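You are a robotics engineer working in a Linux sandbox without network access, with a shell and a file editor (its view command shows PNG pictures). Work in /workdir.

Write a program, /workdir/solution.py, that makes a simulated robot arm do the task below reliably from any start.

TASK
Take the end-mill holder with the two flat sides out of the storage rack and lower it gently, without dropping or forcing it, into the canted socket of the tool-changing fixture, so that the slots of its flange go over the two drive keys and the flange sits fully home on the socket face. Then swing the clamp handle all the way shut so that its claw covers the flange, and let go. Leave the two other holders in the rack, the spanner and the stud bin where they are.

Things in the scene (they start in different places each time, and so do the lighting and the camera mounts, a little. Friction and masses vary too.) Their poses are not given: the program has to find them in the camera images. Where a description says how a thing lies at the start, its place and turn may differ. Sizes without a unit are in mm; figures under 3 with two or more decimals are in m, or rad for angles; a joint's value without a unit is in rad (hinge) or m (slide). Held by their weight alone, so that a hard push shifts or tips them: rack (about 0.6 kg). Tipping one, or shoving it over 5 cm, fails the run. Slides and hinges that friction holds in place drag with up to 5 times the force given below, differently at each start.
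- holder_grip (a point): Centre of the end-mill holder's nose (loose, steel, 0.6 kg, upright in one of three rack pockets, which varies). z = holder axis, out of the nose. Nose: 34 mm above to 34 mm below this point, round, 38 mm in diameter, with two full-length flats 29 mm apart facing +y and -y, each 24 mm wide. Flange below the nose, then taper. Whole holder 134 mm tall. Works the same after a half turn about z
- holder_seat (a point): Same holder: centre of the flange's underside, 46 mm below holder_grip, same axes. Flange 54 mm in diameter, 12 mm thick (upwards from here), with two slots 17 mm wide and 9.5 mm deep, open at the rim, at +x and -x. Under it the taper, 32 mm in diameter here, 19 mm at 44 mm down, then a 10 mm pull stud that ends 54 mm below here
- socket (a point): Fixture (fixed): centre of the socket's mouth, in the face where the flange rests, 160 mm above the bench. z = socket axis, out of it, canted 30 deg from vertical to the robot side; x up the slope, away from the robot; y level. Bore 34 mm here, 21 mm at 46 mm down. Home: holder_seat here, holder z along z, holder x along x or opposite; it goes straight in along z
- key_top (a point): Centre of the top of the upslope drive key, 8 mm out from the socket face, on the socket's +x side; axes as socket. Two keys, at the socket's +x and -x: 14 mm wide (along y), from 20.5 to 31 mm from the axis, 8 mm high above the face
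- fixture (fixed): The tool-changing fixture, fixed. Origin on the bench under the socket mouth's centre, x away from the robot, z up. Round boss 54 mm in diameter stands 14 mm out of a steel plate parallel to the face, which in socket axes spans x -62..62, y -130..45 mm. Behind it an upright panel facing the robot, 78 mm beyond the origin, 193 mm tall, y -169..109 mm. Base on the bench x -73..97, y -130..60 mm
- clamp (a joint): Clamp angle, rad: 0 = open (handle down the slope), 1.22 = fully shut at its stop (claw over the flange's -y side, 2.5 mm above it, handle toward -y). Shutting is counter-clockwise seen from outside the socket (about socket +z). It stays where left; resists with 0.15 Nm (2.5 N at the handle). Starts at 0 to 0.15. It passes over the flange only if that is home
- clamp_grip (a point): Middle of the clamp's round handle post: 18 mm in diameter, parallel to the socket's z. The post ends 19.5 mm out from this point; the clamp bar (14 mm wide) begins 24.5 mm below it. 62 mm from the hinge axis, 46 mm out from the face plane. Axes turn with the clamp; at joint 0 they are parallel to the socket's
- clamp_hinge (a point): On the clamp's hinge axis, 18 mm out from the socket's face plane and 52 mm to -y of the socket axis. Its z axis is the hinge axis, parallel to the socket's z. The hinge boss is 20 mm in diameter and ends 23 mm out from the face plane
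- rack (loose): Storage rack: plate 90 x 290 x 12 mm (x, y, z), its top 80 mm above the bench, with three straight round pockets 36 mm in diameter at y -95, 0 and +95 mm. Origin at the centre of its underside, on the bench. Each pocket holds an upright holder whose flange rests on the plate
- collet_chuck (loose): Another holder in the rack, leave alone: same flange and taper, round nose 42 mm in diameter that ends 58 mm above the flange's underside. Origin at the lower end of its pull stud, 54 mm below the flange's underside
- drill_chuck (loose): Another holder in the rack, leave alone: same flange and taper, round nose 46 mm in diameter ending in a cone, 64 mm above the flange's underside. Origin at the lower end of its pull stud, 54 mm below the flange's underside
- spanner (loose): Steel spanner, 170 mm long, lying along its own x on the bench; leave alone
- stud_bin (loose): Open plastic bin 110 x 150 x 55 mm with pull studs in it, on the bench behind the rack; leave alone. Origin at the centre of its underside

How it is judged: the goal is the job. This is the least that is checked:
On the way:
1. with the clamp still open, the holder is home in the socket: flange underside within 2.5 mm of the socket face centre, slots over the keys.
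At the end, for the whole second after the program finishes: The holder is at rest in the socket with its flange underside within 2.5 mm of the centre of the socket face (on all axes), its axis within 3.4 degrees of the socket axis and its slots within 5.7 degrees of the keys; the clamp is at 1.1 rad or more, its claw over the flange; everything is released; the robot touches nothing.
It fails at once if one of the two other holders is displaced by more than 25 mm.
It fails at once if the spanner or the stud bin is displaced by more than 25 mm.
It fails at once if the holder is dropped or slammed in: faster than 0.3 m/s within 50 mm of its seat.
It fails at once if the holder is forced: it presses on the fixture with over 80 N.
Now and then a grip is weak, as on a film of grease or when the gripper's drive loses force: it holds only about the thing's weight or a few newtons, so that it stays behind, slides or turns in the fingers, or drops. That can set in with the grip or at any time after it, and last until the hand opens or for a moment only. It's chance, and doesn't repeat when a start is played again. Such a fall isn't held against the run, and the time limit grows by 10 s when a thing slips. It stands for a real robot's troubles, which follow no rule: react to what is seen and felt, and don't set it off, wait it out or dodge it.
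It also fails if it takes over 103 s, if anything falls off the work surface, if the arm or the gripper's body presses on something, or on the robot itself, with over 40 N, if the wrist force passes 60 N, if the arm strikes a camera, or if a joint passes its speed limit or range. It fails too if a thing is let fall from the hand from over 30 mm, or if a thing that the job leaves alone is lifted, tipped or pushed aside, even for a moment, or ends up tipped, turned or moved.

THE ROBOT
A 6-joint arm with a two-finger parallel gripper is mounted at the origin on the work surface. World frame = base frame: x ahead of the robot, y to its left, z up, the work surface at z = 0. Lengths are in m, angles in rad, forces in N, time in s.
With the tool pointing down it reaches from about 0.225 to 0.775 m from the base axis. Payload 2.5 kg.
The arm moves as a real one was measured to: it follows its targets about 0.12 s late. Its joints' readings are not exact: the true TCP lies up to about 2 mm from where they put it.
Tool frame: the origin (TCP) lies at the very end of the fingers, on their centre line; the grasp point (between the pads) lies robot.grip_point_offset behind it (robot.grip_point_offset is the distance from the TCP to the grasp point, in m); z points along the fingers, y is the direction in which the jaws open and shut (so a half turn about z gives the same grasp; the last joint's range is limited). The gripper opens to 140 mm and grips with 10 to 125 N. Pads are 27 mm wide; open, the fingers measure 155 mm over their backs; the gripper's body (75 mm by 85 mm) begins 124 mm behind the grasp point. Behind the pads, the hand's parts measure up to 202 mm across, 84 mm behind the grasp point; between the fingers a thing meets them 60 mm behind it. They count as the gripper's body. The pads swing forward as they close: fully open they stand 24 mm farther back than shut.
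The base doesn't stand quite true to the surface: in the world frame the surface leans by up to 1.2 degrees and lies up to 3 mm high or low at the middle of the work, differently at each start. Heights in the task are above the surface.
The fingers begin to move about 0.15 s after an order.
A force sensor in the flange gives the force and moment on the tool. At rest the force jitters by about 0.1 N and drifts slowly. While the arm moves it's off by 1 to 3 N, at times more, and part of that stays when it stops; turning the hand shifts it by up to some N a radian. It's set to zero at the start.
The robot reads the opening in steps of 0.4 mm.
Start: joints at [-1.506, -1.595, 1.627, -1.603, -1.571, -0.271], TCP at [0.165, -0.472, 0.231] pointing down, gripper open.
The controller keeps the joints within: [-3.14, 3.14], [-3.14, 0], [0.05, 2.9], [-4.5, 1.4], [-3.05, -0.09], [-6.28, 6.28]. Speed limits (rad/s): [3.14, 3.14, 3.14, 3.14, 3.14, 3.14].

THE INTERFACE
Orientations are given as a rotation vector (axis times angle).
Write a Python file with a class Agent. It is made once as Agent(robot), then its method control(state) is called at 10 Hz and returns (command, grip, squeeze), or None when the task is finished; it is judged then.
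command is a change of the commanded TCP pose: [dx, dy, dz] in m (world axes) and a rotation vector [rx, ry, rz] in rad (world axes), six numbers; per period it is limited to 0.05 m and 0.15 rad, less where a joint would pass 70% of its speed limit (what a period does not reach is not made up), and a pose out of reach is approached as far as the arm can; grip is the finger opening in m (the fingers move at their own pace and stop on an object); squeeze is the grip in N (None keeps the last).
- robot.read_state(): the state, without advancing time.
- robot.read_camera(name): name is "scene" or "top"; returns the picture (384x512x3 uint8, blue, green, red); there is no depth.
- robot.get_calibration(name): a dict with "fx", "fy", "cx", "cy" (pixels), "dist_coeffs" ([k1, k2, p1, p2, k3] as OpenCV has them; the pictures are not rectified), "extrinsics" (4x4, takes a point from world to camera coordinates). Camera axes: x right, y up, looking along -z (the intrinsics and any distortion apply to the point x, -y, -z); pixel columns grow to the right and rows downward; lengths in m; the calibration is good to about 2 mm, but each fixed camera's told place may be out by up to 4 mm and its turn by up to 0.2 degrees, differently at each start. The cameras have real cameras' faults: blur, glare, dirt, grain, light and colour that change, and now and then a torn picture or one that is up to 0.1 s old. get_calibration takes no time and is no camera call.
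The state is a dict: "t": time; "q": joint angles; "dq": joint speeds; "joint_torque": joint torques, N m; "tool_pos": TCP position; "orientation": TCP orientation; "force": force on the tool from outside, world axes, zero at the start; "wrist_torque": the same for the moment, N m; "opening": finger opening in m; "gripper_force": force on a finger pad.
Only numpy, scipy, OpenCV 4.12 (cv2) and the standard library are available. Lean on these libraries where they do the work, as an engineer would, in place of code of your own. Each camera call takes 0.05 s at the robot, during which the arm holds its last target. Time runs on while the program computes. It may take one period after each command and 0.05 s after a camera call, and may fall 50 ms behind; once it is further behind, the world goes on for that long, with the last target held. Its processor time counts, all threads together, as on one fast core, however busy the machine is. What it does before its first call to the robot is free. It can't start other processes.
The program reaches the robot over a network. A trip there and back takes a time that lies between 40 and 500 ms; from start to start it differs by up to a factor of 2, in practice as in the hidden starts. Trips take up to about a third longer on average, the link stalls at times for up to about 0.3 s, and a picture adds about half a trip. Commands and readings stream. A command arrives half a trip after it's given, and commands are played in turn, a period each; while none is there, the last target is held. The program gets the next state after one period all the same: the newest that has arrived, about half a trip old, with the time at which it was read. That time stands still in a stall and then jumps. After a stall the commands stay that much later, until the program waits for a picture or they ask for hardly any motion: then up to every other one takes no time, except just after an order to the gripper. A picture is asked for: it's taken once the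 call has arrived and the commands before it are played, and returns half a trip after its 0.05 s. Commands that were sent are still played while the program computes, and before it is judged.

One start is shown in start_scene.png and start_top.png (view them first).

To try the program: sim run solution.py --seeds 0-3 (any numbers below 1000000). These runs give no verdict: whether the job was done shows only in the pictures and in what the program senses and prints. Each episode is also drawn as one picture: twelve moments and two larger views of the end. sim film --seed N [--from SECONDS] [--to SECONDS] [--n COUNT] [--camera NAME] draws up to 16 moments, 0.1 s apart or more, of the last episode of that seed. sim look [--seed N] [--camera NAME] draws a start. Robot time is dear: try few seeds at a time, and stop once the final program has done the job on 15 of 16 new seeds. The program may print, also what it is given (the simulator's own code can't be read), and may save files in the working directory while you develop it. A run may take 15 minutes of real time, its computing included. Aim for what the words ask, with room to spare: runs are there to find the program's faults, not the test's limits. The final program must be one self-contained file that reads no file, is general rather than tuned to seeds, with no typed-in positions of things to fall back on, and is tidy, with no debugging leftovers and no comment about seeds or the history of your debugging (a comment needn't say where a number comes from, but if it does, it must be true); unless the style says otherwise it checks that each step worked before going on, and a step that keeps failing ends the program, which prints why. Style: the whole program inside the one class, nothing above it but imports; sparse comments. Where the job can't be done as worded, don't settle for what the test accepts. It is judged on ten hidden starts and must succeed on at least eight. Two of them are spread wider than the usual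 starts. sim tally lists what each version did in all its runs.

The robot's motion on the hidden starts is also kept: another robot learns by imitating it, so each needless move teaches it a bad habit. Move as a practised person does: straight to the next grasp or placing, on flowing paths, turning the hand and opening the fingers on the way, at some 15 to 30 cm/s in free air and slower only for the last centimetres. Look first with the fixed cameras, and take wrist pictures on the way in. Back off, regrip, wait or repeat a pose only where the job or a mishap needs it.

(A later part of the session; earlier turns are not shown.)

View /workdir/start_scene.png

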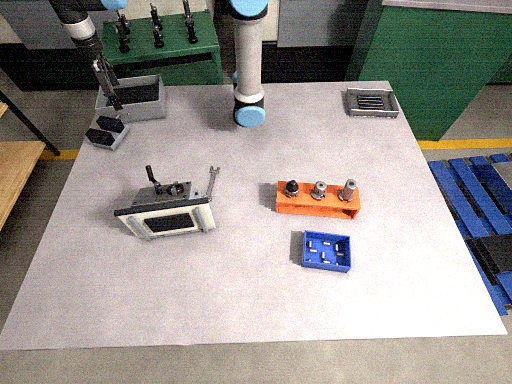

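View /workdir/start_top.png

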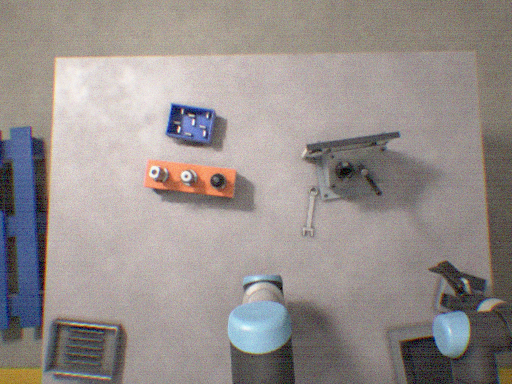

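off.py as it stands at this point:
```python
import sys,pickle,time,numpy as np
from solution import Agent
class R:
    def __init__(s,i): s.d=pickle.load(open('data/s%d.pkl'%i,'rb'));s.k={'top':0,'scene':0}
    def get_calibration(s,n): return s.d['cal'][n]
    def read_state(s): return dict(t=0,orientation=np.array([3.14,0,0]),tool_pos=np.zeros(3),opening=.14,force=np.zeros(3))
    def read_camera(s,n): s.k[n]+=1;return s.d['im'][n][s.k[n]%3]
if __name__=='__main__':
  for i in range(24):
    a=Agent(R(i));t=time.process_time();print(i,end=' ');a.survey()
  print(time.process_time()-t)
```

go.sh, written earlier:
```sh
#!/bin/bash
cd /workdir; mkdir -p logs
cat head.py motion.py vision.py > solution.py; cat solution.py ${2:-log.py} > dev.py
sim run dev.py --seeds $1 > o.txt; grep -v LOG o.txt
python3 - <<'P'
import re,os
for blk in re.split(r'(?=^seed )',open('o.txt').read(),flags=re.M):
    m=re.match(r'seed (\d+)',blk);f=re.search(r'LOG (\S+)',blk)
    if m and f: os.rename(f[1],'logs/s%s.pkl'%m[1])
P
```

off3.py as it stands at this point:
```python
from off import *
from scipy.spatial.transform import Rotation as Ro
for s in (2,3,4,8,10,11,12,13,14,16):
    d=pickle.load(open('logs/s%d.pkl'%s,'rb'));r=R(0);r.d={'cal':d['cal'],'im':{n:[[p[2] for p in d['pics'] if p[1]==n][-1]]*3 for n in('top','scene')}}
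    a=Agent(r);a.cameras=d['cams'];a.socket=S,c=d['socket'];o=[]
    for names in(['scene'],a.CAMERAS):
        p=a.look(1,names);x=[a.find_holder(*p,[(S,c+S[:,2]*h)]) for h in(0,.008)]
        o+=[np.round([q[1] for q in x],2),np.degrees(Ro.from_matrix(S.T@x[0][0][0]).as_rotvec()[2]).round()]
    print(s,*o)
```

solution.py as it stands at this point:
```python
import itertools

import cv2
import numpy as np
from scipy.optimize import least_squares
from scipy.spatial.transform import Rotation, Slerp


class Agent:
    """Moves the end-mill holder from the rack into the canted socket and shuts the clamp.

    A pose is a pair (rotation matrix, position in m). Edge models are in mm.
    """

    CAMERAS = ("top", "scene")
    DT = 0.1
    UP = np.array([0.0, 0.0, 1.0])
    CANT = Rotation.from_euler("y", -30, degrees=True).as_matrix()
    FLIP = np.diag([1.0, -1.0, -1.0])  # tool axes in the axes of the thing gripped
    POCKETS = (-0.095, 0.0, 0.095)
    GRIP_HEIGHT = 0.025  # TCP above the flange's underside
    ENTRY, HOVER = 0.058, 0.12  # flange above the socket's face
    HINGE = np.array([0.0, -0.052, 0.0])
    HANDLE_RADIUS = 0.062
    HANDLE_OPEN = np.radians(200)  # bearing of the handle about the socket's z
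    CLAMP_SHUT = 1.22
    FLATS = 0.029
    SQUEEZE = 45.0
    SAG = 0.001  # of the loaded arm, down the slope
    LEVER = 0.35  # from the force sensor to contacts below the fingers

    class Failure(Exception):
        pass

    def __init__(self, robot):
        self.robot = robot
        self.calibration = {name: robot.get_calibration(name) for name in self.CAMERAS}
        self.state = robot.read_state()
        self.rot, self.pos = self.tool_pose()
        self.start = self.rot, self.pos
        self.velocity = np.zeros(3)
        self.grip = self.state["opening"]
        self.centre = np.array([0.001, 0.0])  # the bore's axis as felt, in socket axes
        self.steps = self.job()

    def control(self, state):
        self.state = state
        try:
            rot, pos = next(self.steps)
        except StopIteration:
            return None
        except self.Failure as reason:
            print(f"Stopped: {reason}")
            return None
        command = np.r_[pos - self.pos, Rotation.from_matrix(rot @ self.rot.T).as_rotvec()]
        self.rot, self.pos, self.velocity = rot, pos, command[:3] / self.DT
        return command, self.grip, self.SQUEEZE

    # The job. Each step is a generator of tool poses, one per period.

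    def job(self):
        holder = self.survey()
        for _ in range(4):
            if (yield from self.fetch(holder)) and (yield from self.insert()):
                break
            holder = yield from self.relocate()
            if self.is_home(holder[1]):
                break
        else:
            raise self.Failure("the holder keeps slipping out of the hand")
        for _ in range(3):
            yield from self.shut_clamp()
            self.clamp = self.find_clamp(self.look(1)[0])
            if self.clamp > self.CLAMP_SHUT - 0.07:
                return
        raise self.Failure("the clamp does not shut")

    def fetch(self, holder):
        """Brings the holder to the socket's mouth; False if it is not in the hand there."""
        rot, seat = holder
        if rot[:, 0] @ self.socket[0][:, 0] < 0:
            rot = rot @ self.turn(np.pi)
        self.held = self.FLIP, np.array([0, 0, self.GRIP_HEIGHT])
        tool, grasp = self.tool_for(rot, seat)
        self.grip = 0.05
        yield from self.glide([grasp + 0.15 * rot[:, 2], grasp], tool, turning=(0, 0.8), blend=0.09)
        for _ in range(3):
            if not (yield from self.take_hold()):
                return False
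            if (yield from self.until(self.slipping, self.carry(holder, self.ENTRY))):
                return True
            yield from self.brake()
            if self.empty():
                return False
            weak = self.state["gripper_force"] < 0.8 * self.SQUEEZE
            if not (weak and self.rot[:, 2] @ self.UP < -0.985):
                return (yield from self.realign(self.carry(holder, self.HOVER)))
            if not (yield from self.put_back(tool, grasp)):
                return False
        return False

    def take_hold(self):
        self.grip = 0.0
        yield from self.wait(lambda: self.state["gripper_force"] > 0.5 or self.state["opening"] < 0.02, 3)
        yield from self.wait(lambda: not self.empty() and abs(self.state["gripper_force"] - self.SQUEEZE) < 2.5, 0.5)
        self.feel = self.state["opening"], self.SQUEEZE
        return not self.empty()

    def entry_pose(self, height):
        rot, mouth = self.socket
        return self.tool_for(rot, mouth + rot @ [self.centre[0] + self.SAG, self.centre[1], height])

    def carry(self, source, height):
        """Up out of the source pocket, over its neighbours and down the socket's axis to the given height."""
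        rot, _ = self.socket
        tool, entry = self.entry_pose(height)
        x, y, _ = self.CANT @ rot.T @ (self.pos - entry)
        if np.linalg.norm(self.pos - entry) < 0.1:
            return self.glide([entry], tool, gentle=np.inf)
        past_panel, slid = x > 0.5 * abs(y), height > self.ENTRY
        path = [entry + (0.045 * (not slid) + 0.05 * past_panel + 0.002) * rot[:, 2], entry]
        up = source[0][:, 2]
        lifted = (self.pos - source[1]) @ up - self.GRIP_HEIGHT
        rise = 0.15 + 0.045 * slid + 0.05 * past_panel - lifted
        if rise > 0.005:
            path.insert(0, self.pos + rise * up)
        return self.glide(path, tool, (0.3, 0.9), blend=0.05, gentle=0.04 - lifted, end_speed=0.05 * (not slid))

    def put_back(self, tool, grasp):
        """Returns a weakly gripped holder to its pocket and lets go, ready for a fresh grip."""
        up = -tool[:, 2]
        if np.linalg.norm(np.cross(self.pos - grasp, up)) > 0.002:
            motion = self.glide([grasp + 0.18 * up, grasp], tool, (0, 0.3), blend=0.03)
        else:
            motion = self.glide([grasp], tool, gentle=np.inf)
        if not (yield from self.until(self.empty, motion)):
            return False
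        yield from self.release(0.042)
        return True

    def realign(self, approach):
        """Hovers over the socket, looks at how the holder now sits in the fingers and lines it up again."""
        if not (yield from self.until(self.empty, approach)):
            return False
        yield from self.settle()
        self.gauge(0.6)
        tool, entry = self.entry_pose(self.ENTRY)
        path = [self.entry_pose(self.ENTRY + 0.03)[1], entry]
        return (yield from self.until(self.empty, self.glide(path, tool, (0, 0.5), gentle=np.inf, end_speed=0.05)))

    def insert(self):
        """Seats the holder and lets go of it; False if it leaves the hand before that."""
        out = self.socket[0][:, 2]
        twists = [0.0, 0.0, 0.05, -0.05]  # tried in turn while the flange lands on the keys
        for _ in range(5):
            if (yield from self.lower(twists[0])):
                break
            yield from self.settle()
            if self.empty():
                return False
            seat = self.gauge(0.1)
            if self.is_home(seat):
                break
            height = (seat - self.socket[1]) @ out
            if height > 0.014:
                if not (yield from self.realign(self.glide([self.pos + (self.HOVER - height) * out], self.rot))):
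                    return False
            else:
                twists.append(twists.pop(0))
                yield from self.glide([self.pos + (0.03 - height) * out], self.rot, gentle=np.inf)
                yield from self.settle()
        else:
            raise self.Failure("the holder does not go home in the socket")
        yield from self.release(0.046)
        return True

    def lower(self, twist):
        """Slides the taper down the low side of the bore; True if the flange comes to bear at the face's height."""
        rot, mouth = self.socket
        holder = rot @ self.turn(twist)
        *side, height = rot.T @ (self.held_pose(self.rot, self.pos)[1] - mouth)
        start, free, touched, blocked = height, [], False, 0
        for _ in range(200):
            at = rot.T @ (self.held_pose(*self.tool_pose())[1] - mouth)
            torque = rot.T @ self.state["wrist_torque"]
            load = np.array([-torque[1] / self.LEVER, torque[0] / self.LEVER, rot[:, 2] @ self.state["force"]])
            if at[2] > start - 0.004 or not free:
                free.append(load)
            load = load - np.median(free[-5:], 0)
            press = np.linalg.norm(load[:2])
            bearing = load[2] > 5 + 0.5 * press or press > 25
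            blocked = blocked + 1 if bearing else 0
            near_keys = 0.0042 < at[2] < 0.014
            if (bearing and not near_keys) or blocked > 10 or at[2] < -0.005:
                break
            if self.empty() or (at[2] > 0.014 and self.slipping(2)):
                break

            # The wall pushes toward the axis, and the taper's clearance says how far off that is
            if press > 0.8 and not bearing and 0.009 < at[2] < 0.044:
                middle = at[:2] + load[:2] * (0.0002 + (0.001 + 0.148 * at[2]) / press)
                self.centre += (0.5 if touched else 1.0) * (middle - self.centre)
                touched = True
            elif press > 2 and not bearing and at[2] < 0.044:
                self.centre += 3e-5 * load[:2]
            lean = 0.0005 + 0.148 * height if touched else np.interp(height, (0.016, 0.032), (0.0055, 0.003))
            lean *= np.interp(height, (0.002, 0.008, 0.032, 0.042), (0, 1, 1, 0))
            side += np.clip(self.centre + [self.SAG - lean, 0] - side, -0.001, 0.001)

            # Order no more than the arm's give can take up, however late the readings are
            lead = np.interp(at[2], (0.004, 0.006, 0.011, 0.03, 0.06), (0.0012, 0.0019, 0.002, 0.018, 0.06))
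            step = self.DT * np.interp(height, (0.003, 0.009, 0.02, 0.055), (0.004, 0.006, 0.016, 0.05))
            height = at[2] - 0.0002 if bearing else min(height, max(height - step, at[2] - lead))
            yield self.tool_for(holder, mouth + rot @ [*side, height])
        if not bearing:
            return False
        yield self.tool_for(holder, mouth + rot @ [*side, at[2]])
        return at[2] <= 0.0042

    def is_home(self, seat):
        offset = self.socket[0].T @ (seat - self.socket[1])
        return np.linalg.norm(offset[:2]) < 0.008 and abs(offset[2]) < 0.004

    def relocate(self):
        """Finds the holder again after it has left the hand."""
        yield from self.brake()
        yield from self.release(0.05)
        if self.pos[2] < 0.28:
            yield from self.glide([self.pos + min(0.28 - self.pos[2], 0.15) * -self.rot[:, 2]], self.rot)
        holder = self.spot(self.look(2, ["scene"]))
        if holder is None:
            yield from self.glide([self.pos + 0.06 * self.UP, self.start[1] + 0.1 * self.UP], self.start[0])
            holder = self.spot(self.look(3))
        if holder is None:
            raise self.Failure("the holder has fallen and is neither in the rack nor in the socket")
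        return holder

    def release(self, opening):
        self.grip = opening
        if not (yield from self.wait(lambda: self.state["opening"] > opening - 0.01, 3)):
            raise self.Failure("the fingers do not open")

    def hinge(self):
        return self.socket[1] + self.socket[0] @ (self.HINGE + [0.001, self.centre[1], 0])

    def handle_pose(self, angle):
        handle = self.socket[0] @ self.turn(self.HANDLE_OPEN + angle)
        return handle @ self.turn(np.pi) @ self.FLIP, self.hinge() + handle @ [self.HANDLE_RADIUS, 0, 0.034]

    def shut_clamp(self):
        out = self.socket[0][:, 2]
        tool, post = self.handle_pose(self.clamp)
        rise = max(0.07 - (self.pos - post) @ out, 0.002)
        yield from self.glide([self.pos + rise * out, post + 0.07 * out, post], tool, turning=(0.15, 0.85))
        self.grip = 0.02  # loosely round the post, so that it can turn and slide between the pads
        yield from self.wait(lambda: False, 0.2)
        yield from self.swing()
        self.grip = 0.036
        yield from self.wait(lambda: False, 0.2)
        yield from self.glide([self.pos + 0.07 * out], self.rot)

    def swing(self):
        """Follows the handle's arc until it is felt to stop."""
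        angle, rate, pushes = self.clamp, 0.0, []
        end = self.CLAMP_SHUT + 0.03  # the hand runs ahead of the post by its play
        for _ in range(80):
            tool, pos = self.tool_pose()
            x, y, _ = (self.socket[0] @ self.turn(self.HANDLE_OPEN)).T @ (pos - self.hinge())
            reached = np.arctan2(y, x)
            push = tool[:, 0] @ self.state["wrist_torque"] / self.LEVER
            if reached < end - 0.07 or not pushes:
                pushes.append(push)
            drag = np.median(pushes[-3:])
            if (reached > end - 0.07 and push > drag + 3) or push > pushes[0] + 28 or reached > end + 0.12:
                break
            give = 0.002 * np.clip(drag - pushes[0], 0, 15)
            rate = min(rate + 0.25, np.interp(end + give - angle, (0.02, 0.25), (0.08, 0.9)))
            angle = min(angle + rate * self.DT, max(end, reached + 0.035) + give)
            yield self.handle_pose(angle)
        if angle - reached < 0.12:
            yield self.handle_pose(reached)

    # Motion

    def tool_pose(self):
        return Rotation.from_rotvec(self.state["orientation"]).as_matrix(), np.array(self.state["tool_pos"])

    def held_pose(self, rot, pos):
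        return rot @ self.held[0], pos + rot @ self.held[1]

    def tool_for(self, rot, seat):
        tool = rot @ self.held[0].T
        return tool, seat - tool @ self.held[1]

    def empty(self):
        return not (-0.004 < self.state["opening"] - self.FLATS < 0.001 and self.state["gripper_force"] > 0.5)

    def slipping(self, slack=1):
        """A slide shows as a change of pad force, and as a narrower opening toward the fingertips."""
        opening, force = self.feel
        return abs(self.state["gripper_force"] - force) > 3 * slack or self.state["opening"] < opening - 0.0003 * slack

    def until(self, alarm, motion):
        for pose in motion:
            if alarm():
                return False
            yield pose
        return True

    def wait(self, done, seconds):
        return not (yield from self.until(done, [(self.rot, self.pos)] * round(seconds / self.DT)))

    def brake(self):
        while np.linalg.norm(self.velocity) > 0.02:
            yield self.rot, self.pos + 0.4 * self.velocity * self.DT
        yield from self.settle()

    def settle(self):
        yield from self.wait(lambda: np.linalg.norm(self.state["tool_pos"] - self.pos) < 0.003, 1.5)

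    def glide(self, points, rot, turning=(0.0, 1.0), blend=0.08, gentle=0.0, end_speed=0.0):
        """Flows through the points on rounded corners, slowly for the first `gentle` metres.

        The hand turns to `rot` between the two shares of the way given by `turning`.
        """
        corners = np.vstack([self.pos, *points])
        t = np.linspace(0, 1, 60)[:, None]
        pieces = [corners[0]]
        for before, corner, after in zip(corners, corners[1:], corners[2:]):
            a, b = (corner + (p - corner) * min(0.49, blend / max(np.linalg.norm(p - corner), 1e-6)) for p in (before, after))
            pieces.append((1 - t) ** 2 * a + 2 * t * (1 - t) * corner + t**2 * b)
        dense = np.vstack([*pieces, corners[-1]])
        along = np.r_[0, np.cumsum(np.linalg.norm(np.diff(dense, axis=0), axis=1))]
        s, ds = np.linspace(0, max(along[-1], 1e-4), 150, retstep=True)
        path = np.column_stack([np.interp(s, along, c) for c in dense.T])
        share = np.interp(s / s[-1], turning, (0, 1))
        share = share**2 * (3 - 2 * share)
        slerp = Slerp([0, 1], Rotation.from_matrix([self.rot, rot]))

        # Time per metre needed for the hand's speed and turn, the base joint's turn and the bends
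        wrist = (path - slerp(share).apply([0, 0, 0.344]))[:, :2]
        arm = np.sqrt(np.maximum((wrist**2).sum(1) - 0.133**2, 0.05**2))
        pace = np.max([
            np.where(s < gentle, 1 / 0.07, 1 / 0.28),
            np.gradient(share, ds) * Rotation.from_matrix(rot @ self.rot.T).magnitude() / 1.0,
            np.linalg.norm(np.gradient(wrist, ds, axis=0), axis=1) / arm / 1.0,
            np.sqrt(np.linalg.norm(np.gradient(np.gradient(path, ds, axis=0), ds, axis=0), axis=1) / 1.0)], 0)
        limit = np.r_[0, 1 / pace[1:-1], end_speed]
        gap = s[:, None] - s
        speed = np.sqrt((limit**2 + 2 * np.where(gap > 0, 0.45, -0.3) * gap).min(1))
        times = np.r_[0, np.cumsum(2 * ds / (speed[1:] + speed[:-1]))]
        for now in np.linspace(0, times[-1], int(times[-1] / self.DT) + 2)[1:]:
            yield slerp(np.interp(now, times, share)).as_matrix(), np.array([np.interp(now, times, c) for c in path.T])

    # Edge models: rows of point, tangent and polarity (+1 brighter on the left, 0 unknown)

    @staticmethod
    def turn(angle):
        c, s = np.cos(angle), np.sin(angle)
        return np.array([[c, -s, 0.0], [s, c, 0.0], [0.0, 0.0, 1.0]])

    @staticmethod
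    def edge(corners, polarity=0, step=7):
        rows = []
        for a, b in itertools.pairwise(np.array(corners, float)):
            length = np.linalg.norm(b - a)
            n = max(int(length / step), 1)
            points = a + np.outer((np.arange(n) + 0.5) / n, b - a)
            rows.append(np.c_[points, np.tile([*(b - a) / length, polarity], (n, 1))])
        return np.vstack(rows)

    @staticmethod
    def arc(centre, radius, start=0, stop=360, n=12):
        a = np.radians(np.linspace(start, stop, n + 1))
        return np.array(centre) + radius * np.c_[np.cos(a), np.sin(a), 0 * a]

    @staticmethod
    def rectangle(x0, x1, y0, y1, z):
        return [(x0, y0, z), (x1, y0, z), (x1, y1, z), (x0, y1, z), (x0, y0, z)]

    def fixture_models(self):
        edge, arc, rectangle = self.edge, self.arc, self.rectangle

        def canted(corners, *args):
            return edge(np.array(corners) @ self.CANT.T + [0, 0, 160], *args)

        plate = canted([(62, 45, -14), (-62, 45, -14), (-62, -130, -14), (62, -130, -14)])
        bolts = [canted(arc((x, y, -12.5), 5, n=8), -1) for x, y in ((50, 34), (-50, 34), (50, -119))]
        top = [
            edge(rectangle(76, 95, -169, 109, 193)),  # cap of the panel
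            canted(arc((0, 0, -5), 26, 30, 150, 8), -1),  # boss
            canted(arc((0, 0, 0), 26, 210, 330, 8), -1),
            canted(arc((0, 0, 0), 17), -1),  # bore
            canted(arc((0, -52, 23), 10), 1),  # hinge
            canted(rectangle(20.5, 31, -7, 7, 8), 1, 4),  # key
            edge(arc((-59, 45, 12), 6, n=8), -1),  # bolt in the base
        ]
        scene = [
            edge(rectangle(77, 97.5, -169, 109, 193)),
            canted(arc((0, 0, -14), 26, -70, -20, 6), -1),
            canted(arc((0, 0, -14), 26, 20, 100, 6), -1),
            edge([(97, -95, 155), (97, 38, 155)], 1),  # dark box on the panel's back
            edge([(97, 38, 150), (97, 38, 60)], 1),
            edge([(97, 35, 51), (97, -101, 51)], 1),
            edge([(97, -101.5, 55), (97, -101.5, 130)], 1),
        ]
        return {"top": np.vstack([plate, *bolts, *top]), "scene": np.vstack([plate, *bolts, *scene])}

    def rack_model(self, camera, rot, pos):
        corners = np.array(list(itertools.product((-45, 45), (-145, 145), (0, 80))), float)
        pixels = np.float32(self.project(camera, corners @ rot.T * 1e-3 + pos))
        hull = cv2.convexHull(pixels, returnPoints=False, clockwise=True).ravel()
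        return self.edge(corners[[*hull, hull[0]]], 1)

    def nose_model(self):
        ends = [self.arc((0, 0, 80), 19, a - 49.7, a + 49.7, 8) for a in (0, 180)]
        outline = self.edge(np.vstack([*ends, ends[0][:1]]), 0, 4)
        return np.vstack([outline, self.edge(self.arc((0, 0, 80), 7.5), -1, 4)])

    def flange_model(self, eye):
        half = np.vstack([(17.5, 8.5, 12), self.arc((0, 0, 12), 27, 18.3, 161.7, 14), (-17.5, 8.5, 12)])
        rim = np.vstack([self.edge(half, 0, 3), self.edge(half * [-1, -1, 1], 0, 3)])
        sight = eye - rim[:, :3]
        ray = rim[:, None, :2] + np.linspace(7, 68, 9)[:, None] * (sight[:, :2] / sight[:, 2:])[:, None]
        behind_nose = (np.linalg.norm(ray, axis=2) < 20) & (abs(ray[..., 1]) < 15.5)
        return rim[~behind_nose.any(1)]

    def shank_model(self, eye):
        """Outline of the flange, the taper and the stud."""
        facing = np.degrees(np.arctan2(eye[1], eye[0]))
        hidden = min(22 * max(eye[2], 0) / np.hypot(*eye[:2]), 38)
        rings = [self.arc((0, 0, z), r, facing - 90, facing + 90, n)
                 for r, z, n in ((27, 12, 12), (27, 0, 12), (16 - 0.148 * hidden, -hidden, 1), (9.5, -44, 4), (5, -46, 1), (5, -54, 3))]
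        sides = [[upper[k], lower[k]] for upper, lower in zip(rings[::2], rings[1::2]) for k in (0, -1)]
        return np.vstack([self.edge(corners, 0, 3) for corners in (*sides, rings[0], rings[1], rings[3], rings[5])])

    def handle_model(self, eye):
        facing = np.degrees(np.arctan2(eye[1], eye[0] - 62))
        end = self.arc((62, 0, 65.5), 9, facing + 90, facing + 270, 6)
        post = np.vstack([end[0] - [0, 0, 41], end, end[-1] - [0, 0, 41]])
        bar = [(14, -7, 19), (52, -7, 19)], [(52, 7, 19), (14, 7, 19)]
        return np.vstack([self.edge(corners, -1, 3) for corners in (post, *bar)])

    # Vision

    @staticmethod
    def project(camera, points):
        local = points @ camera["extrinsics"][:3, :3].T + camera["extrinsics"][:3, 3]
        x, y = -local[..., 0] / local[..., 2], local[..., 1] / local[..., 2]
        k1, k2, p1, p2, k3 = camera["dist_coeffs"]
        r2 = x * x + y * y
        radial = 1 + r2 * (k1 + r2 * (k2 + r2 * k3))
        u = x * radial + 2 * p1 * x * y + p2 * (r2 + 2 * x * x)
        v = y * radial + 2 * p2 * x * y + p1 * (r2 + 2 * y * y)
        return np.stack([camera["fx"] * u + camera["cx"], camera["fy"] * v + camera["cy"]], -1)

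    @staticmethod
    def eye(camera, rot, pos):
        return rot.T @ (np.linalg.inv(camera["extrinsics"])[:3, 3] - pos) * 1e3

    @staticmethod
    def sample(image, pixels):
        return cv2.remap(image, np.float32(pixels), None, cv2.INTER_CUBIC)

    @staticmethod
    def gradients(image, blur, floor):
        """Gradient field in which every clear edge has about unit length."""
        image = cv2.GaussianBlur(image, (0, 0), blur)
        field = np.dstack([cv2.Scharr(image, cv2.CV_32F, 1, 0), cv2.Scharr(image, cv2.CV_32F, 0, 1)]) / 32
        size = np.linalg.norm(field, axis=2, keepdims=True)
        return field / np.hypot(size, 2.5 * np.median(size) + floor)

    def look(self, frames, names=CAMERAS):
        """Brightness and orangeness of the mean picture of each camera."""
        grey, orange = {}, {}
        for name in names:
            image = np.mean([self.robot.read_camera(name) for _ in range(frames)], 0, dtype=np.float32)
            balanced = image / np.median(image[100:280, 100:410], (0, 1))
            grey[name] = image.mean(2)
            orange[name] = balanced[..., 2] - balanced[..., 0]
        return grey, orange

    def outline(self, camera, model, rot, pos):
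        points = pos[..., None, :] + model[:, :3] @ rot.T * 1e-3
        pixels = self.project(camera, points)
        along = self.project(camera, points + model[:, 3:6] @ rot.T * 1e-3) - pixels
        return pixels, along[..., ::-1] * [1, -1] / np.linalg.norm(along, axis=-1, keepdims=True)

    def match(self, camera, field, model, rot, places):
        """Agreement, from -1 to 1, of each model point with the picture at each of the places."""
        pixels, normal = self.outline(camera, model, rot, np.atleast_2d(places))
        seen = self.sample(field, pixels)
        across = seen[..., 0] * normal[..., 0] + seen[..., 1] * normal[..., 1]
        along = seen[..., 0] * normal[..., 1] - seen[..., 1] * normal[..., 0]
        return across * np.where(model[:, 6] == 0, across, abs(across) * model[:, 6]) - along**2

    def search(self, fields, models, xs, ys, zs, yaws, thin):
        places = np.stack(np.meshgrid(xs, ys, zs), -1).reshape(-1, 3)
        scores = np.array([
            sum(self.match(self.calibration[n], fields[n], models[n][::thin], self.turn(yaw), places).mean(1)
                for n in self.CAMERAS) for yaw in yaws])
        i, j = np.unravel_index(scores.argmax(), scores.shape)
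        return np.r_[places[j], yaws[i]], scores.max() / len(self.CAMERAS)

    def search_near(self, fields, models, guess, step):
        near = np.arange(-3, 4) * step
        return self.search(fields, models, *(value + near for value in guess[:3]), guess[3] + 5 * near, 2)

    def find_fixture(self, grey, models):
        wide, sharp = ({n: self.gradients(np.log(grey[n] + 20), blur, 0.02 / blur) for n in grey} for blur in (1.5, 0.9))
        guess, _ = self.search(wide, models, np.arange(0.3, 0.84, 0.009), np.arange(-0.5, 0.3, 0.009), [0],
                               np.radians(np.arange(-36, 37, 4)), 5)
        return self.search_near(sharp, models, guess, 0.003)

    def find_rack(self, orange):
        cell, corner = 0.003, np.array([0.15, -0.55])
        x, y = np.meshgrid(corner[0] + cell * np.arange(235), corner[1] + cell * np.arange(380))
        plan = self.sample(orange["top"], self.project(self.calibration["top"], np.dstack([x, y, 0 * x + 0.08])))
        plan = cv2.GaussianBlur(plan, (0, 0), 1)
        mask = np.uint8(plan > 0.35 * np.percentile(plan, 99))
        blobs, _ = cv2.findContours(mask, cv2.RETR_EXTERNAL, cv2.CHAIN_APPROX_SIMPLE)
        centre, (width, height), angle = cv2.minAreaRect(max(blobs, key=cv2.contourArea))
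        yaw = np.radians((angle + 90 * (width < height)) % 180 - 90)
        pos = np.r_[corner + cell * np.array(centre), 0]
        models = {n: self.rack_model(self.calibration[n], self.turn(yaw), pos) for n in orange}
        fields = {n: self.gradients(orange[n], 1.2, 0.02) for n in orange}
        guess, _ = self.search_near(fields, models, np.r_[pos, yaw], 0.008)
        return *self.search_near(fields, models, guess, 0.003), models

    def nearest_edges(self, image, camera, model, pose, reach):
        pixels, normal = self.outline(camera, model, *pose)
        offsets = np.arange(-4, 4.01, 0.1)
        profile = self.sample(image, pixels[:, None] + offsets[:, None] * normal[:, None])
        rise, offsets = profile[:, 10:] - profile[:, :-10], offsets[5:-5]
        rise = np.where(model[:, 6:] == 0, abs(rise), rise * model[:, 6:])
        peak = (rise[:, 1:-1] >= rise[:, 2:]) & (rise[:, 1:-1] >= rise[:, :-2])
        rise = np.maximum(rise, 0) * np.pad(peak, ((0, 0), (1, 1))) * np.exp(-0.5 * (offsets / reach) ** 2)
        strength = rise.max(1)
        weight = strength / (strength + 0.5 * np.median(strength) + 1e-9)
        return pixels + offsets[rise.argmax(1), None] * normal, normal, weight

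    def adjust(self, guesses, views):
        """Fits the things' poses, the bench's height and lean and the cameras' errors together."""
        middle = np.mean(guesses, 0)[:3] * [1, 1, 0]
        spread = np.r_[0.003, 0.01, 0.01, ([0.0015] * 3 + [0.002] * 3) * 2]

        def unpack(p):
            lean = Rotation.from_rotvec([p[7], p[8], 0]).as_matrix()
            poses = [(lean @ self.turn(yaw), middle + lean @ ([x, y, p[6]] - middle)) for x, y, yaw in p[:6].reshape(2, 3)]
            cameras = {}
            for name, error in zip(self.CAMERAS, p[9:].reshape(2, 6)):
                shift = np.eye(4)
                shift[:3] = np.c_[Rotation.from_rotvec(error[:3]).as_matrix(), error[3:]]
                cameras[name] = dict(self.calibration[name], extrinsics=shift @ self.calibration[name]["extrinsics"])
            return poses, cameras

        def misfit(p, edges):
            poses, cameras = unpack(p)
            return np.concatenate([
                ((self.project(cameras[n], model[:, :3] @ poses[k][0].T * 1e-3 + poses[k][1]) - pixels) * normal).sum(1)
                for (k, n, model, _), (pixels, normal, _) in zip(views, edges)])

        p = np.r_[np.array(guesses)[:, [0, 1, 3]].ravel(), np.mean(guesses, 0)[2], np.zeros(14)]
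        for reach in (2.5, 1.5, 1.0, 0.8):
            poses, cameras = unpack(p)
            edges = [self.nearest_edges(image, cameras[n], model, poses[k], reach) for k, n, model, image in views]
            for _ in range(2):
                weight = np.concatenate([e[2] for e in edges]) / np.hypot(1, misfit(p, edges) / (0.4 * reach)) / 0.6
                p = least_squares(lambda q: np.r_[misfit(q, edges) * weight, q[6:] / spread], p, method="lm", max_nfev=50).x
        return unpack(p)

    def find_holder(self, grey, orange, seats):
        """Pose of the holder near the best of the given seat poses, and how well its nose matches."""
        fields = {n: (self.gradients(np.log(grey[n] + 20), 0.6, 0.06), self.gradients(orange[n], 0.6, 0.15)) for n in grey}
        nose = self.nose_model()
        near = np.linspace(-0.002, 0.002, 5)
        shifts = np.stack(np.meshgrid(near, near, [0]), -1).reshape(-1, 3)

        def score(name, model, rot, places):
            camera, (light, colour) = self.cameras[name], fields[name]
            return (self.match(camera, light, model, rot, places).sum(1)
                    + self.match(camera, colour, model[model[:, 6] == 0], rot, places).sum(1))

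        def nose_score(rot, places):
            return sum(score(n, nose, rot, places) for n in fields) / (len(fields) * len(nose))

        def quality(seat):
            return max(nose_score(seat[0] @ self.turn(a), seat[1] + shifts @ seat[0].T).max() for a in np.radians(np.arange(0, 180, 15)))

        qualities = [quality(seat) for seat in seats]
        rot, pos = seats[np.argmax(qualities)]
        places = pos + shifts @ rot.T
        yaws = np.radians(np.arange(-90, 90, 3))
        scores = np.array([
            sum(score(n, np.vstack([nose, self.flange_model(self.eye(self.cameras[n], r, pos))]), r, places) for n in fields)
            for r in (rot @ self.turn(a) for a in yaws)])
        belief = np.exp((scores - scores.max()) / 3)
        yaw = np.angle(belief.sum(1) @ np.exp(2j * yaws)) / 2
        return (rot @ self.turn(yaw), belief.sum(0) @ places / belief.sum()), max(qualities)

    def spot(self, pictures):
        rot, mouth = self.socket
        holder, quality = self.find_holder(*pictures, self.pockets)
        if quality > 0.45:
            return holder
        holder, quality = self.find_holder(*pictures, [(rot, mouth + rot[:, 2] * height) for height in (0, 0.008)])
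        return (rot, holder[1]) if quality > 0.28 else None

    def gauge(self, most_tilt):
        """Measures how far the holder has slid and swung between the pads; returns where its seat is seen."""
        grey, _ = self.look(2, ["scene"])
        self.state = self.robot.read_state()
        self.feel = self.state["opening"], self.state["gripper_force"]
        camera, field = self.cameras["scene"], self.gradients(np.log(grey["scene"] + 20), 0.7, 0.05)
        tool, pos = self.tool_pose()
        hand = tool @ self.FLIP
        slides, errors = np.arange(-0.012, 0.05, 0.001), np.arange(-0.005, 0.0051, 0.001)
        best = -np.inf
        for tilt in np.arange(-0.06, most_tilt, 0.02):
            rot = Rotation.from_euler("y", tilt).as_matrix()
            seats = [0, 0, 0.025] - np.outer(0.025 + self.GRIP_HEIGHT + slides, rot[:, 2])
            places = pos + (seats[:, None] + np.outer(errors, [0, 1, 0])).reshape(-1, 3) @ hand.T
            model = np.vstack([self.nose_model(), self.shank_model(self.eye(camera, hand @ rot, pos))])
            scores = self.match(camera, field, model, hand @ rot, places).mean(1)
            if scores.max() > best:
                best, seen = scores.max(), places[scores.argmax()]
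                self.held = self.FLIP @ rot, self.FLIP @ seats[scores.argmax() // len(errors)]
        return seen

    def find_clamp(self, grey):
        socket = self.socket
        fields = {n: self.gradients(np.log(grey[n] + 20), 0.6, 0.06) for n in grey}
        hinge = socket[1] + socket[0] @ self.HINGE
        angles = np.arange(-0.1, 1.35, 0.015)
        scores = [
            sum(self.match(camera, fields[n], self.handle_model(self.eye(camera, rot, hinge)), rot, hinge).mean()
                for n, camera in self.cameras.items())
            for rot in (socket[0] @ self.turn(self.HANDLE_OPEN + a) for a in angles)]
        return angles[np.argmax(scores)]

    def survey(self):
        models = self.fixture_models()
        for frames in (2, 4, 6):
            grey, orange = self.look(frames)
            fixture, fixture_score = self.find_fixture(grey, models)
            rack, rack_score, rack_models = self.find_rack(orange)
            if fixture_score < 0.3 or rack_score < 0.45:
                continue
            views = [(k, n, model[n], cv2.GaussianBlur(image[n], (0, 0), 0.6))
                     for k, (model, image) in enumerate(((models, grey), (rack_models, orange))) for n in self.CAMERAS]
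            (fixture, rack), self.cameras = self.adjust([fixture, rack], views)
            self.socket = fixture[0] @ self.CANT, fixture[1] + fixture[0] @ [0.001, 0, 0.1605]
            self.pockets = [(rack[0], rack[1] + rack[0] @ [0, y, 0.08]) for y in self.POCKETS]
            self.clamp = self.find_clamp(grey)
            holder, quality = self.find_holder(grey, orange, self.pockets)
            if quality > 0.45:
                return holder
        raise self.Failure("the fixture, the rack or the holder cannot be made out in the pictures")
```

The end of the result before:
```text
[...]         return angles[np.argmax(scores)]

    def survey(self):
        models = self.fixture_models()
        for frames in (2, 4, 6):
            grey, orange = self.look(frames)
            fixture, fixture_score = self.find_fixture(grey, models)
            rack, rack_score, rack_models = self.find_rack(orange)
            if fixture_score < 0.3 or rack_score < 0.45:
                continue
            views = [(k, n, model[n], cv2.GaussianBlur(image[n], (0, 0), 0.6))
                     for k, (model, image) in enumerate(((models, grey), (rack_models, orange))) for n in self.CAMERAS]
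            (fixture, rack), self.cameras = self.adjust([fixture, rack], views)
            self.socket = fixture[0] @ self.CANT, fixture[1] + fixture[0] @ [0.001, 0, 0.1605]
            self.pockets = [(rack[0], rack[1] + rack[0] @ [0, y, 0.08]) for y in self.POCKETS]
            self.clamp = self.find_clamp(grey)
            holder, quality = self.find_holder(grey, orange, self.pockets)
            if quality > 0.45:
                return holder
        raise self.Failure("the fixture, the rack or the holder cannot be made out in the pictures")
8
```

```bash
cd /workdir; python3 - <<'E'
def rep(s,a,b):
    assert s.count(a)==1,(s.count(a),a); return s.replace(a,b)
def between(s,a,b,new):
    i=s.index(a);j=s.index(b,i);return s[:i]+new+s[j:]
s=open('solution.py').read()
s=rep(s,'''    HINGE = np''','''    HOME_TOLERANCE = 0.0042  # about half the keys' height
    HINGE = np''')
s=rep(s,'''        self.centre = np.array([0.001, 0.0])  # the bore's axis as felt, in socket axes
''','''        self.cameras = self.socket = self.pockets = self.clamp = None
        self.held = None  # pose of the holder's seat in tool axes
        self.feel = None  # opening and pad force of the grip when last known to be sound
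        self.centre = np.array([0.001, 0.0])  # the bore's axis as felt, in socket axes
''')
s=rep(s,"            if self.is_home(holder[1]):","            if np.linalg.norm(holder[1] - self.socket[1]) < self.HOME_TOLERANCE:")
s=rep(s,"self.find_clamp(self.look(1)[0])","self.find_clamp(self.look(1)[0], 1.35)")
s=rep(s,"self.clamp = self.find_clamp(grey)","self.clamp = self.find_clamp(grey, 0.3)")
s=between(s,"    def carry(","    def put_back",'''    def carry(self, source, height):
        """Up out of the source pocket, over its neighbours and down the socket's axis to the given height."""
        out, up = self.socket[0][:, 2], source[0][:, 2]
        tool, goal = self.entry_pose(height)
        if np.linalg.norm(self.pos - goal) < 0.1:
            return self.glide([goal], tool, gentle=np.inf)
        x, y, _ = self.CANT @ self.socket[0].T @ (self.pos - goal)
        over_panel = 0.05 if x > 0.5 * abs(y) else 0.0
        lift, run_in, end_speed = (0.15, 0.047, 0.05) if height == self.ENTRY else (0.195, 0.002, 0.0)
        lifted = (self.pos - source[1]) @ up - self.GRIP_HEIGHT
        rise = lift + over_panel - lifted
        path = [self.pos + rise * up] if rise > 0.005 else []
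        path += [goal + (run_in + over_panel) * out, goal]
        return self.glide(path, tool, (0.3, 0.9), blend=0.05, gentle=0.04 - lifted, end_speed=end_speed)

''')
s=rep(s,"        self.gauge(0.6)\n","        self.held = self.find_in_hand()\n        self.feel = self.grip_reading()\n")
s=between(s,"            seat = self.gauge(0.1)","            if height > 0.014:",'''            height = self.find_flange_height()
            if height < self.HOME_TOLERANCE:
                break
            slide = self.seat_in_socket(*self.tool_pose())[2] - height
            self.held = self.held[0], self.held[1] - slide * self.held[0][:, 2]
            self.feel = self.grip_reading()
''')
s=between(s,"    def lower(","    def relocate",'''    def lower(self, twist):
        """Slides the taper down the low side of the bore; True if the flange comes to bear on the face."""
        rot, mouth = self.socket
        holder = rot @ self.turn(twist)
        *side, height = self.seat_in_socket(self.rot, self.pos)
        start, unloaded, touched, blocked = height, [], False, 0
        for _ in range(200):
            at = self.seat_in_socket(*self.tool_pose())
            if at[2] > start - 0.004 or not unloaded:
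                unloaded.append(self.load())
            load = self.load() - np.median(unloaded[-5:], 0)
            press = np.linalg.norm(load[:2])
            bearing = load[2] > 5 + 0.5 * press or press > 25
            blocked = blocked + 1 if bearing else 0
            near_keys = self.HOME_TOLERANCE < at[2] < 0.014
            if (bearing and not near_keys) or blocked > 10 or at[2] < -0.005:
                break
            if self.empty() or (at[2] > 0.014 and self.slipping(2)):
                break

            # The wall pushes toward the axis, and the taper's clearance says how far off that is
            if not bearing and at[2] < 0.044:
                if press > 0.8 and at[2] > 0.009:
                    middle = at[:2] + load[:2] * (0.0002 + self.clearance(at[2]) / press)
                    self.centre += (0.5 if touched else 1.0) * (middle - self.centre)
                    touched = True
                elif press > 2:
                    self.centre += 3e-5 * load[:2]
            lean = self.clearance(height) - 0.0005 if touched else np.interp(height, (0.016, 0.032), (0.0055, 0.003))
            lean *= np.interp(height, (0.002, 0.008, 0.032, 0.042), (0, 1, 1, 0))
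            side += np.clip(self.centre + [self.SAG - lean, 0] - side, -0.001, 0.001)

            # Order no more than the arm's give can take up, however late the readings are
            lead = np.interp(at[2], (0.004, 0.006, 0.011, 0.03, 0.06), (0.0012, 0.0019, 0.002, 0.018, 0.06))
            step = self.DT * np.interp(height, (0.003, 0.009, 0.02, 0.055), (0.004, 0.006, 0.016, 0.05))
            height = at[2] - 0.0002 if bearing else min(height, max(height - step, at[2] - lead))
            yield self.tool_for(holder, mouth + rot @ [*side, height])
        if bearing:
            yield self.tool_for(holder, mouth + rot @ [*side, at[2]])
        return bearing and at[2] <= self.HOME_TOLERANCE

    @staticmethod
    def clearance(height):
        return 0.001 + 0.148 * height

''')
s=between(s,"    def held_pose","    def tool_for",'''    def seat_in_socket(self, rot, pos):
        return self.socket[0].T @ (pos + rot @ self.held[1] - self.socket[1])

    def load(self):
        """Force on the holder in socket axes; sideways it is read from the moment, which is less noisy."""
        rot = self.socket[0]
        moment = rot.T @ self.state["wrist_torque"]
        return np.array([-moment[1] / self.LEVER, moment[0] / self.LEVER, rot[:, 2] @ self.state["force"]])

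    def grip_reading(self):
        return self.state["opening"], self.state["gripper_force"]

''')
s=between(s,"    def empty","    def until",'''    def empty(self):
        opening, force = self.grip_reading()
        return not (-0.004 < opening - self.FLATS < 0.001 and force > 0.5)

    def slipping(self, slack=1):
        """A slide shows as a change of pad force, and as a narrower opening toward the fingertips."""
        opening, force = np.subtract(self.grip_reading(), self.feel)
        return abs(force) > 3 * slack or opening < -0.0003 * slack

''')
s=rep(s,"    # Motion\n","    # Sensing and motion\n")
s=between(s,"    def gauge","    def survey",'''    def scene_edges(self):
        grey, _ = self.look(2, ["scene"])
        return self.cameras["scene"], self.gradients(np.log(grey["scene"] + 20), 0.7, 0.05)

    def find_flange_height(self):
        """How far above the face the flange is, judged by the top of the nose between the fingers."""
        rot, mouth = self.socket
        offsets = self.grid([0], np.linspace(-0.002, 0.002, 5), np.arange(-0.004, 0.06, 0.001))
        scores = self.match(*self.scene_edges(), self.nose_model(), rot, mouth + offsets @ rot.T).mean(1)
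        return offsets[scores.argmax(), 2]

    def find_in_hand(self):
        """Pose of the holder in tool axes after it has slid and swung about the middle of the pads."""
        camera, field = self.scene_edges()
        self.state = self.robot.read_state()
        tool, pos = self.tool_pose()
        hand, pivot = tool @ self.FLIP, 0.025
        _, errors, slides = self.grid([0], np.linspace(-0.005, 0.005, 11), np.arange(-0.012, 0.05, 0.001)).T
        fits = []
        for tilt in np.arange(-0.06, 0.6, 0.02):
            rot = Rotation.from_euler("y", tilt).as_matrix()
            seats = [0, 0, pivot] - np.outer(pivot + self.GRIP_HEIGHT + slides, rot[:, 2])
            places = pos + (seats + np.outer(errors, [0, 1, 0])) @ hand.T
            model = np.vstack([self.nose_model(), self.shank_model(self.eye(camera, hand @ rot, pos))])
            scores = self.match(camera, field, model, hand @ rot, places).mean(1)
            fits.append((scores.max(), self.FLIP @ rot, self.FLIP @ seats[scores.argmax()]))
        return max(fits, key=lambda fit: fit[0])[1:]

    def find_clamp(self, grey, most):
        fields = {n: self.gradients(np.log(grey[n] + 20), 0.6, 0.06) for n in grey}
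        hinge = self.socket[1] + self.socket[0] @ self.HINGE
        angles = np.arange(-0.1, most, 0.015)
        scores = [
            sum(self.match(camera, fields[n], self.handle_model(self.eye(camera, rot, hinge)), rot, hinge).mean()
                for n, camera in self.cameras.items())
            for rot in (self.socket[0] @ self.turn(self.HANDLE_OPEN + a) for a in angles)]
        return angles[np.argmax(scores)]

''')
s=rep(s,'''    def search(self, fields, models, xs, ys, zs, yaws, thin):
        places = np.stack(np.meshgrid(xs, ys, zs), -1).reshape(-1, 3)
''','''    @staticmethod
    def grid(xs, ys, zs):
        return np.stack(np.meshgrid(xs, ys, zs), -1).reshape(-1, 3)

    def search(self, fields, models, xs, ys, zs, yaws, thin):
        places = self.grid(xs, ys, zs)
''')
s=rep(s,"shifts = np.stack(np.meshgrid(near, near, [0]), -1).reshape(-1, 3)","shifts = self.grid(near, near, [0])")
s=between(s,"    def find_rack","        models = {n: self.rack_model",'''    def find_rack(self, orange):
        x, y = np.meshgrid(np.arange(0.1, 0.9, 0.006), np.arange(-0.6, 0.65, 0.006))
        plane = np.dstack([x, y, np.full_like(x, 0.08)])
        plan = np.maximum(self.sample(orange["top"], self.project(self.calibration["top"], plane)), 0)
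        patch = np.dstack(np.meshgrid(*[np.arange(-30, 31) * 0.006] * 2))
        yaws, responses = np.radians(np.arange(-90, 90, 5)), []
        for yaw in yaws:
            beyond = (abs(patch @ self.turn(yaw)[:2, :2]) - [0.045, 0.145]).max(2)
            responses.append(cv2.filter2D(plan, -1, (beyond < 0) - 0.3 * (beyond < 0.03)))
        k, row, column = np.unravel_index(np.argmax(responses), np.shape(responses))
        yaw, pos = yaws[k], plane[row, column] * [1, 1, 0]
''')
# long lines
s=rep(s,'''            a, b = (corner + (p - corner) * min(0.49, blend / max(np.linalg.norm(p - corner), 1e-6)) for p in (before, after))
''','''            a, b = (corner + leg * min(0.49, blend / max(np.linalg.norm(leg), 1e-6))
                    for leg in (before - corner, after - corner))
''')
s=rep(s,'''        rings = [self.arc((0, 0, z), r, facing - 90, facing + 90, n)
                 for r, z, n in ((27, 12, 12), (27, 0, 12), (16 - 0.148 * hidden, -hidden, 1), (9.5, -44, 4), (5, -46, 1), (5, -54, 3))]
''','''        sections = (27, 12, 12), (27, 0, 12), (16 - 0.148 * hidden, -hidden, 1), (9.5, -44, 4), (5, -46, 1), (5, -54, 3)
        rings = [self.arc((0, 0, z), radius, facing - 90, facing + 90, n) for radius, z, n in sections]
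''')
s=rep(s,'''        wide, sharp = ({n: self.gradients(np.log(grey[n] + 20), blur, 0.02 / blur) for n in grey} for blur in (1.5, 0.9))
''','''        wide = {n: self.gradients(np.log(grey[n] + 20), 1.5, 0.013) for n in grey}
        sharp = {n: self.gradients(np.log(grey[n] + 20), 0.9, 0.022) for n in grey}
''')
s=rep(s,'''lean @ ([x, y, p[6]] - middle)) for x''','''lean @ ([x, y, p[6]] - middle))
                     for x''')
s=rep(s,'''                ((self.project(cameras[n], model[:, :3] @ poses[k][0].T * 1e-3 + poses[k][1]) - pixels) * normal).sum(1)
''','''                ((self.project(cameras[n], model[:, :3] @ poses[k][0].T / 1e3 + poses[k][1]) - pixels) * normal).sum(1)
''')
s=rep(s,'''q[6:] / spread], p, method="lm", max_nfev=50).x''','''q[6:] / spread], p,
                                  method="lm", max_nfev=50).x''')
s=rep(s,'''0.6, 0.15)) for n in grey}''','''0.6, 0.15))
                  for n in grey}''')
s=between(s,"        def nose_score","        qualities =",'''        def quality(seat):
            rot, places = seat[0], seat[1] + shifts @ seat[0].T
            best = max(sum(score(n, nose, rot @ self.turn(a), places) for n in fields).max()
                       for a in np.radians(np.arange(0, 180, 15)))
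            return best / (len(fields) * len(nose))

''')
s=rep(s,'''self.eye(self.cameras[n], r, pos))]), r, places) for n in fields)''','''self.eye(self.cameras[n], r, pos))]), r, places)
                for n in fields)''')
s=rep(s,'''    def spot(self, pictures):
''','''    def spot(self, pictures):
        """The holder's pose if it stands in the rack or the socket, else None."""
''')
s=rep(s,'''        yield from self.wait(lambda: False, 0.2)
        yield from self.swing()''','''        yield from self.stay(0.2)
        yield from self.swing()''')
s=rep(s,"self.wait(lambda: False, 0.2)","self.stay(0.2)")
s=rep(s,'''    def wait(self, done, seconds):
        return not (yield from self.until(done, [(self.rot, self.pos)] * round(seconds / self.DT)))
''','''    def stay(self, seconds):
        return [(self.rot, self.pos)] * round(seconds / self.DT)

    def wait(self, done, seconds):
        return not (yield from self.until(done, self.stay(seconds)))
''')
open('solution.py','w').write(s)
E
awk 'length>120' solution.py; sed -i '/^cat head.py/c cat solution.py ${2:-log.py} > dev.py' go.sh; mkdir -p old; mv head.py motion.py vision.py old/
python3 - <<'E'
s=open('log.py').read()
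s+='''
    def _t(name,fmt,gen=False):
        f=getattr(Base,name)
        def g(s,*a,**k):
            r=yield from f(s,*a,**k); print('%.1f'%s.state['t'],name,fmt(s,r)); return r
        def h(s,*a,**k):
            r=f(s,*a,**k); print('%.1f'%s.state['t'],name,fmt(s,r)); return r
        return g if gen else h
    survey=_t('survey',lambda s,r:(s.socket[1].round(3),r[1].round(3)))
    lower=_t('lower',lambda s,r:(bool(r),(s.seat_in_socket(*s.tool_pose())*1e3).round(1),(s.centre*1e3).round(1)),True)
    brake=_t('brake',lambda s,r:np.round(s.grip_reading(),4),True)
    put_back=_t('put_back',lambda s,r:r,True)
    spot=_t('spot',lambda s,r:r and r[1].round(3))
    find_flange_height=_t('find_flange_height',lambda s,r:round(r,4))
    find_in_hand=_t('find_in_hand',lambda s,r:(r[1].round(4),round(r[0][0,2],2)))
    find_clamp=_t('find_clamp',lambda s,r:round(r,2))
'''
open('log.py','w').write(s)
E
cat > off4.py <<'E'
from off import *
from scipy.spatial.transform import Rotation as Ro
for i in range(24):
    a=Agent(R(i));t=time.process_time();h=a.survey();print(i,a.socket[1].round(4),h[1].round(4),round(time.process_time()-t,1),end=' | ' if i%2==0 else '\n')
for s in (6,9,14,16,22,29):
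    try: d=pickle.load(open('logs/s%d.pkl'%s,'rb'))
    except: continue
    ks=sorted({p[0] for p in d['pics']});r=R(0);r.d={'cal':d['cal'],'im':{n:([p[2] for p in d['pics'] if p[1]==n and p[0]==ks[1]]*3) for n in('top','scene')}}
    a=Agent(r);a.cameras=d['cams'];a.socket=d['socket'];print(s,round(a.find_flange_height(),4))
E
OMP_NUM_THREADS=1 python3 off4.py
```

```text
0 [ 0.5885 -0.0955  0.1622] [0.5335 0.1408 0.0851] 2.1 | 1 [ 0.5002 -0.1383  0.161 ] [0.4491 0.2033 0.0821] 2.1
2 [ 0.4761 -0.127   0.1585] [0.5569 0.3068 0.0851] 2.1 | 3 [ 0.5594 -0.2089  0.1578] [0.5349 0.2322 0.0808] 2.0
4 [ 0.6621 -0.2099  0.1617] [0.5308 0.1485 0.083 ] 2.1 | 5 [ 0.6733 -0.171   0.1566] [0.4292 0.1212 0.0834] 2.2
6 [ 0.6821 -0.156   0.1586] [0.494  0.1588 0.0812] 2.2 | 7 [ 0.5796 -0.2117  0.1589] [0.5065 0.2531 0.0859] 2.0
8 [ 0.6429 -0.2317  0.1596] [0.5376 0.2153 0.0801] 2.0 | 9 [ 0.5785 -0.1512  0.1611] [0.5724 0.053  0.0805] 2.1
10 [ 0.5521 -0.2198  0.1601] [0.4176 0.0983 0.0834] 2.2 | 11 [ 0.5334 -0.2119  0.1608] [0.506  0.1313 0.0776] 2.1
12 [ 0.4989 -0.0914  0.1606] [0.343  0.3953 0.0754] 2.1 | 13 [ 0.5654 -0.2171  0.1604] [0.4819 0.2181 0.0828] 2.2
14 [ 0.6482 -0.2073  0.1639] [0.5774 0.1126 0.0793] 2.2 | 15 [ 0.5711 -0.1458  0.1581] [0.4364 0.117  0.0806] 2.0
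16 [ 0.6584 -0.1236  0.1593] [0.5668 0.1964 0.0775] 2.2 | 17 [ 0.5489 -0.1697  0.1565] [0.4984 0.1407 0.081 ] 2.1
18 [ 0.6458 -0.0907  0.163 ] [0.5745 0.1251 0.0827] 2.1 | 19 [ 0.6934 -0.0937  0.1614] [0.5113 0.2504 0.0838] 2.2
20 [ 0.5945 -0.2768  0.1666] [0.5284 0.1705 0.079 ] 2.1 | 21 [ 0.6155 -0.1937  0.1624] [0.5251 0.168  0.081 ] 2.1
22 [ 0.4795 -0.2006  0.1608] [0.4948 0.1602 0.0808] 2.0 | 23 [ 0.6016 -0.3046  0.1655] [0.4982 0.3881 0.0802] 2.1
6 -0.001
9 0.008
14 0.0
16 0.01
22 0.002
29 0.004
```

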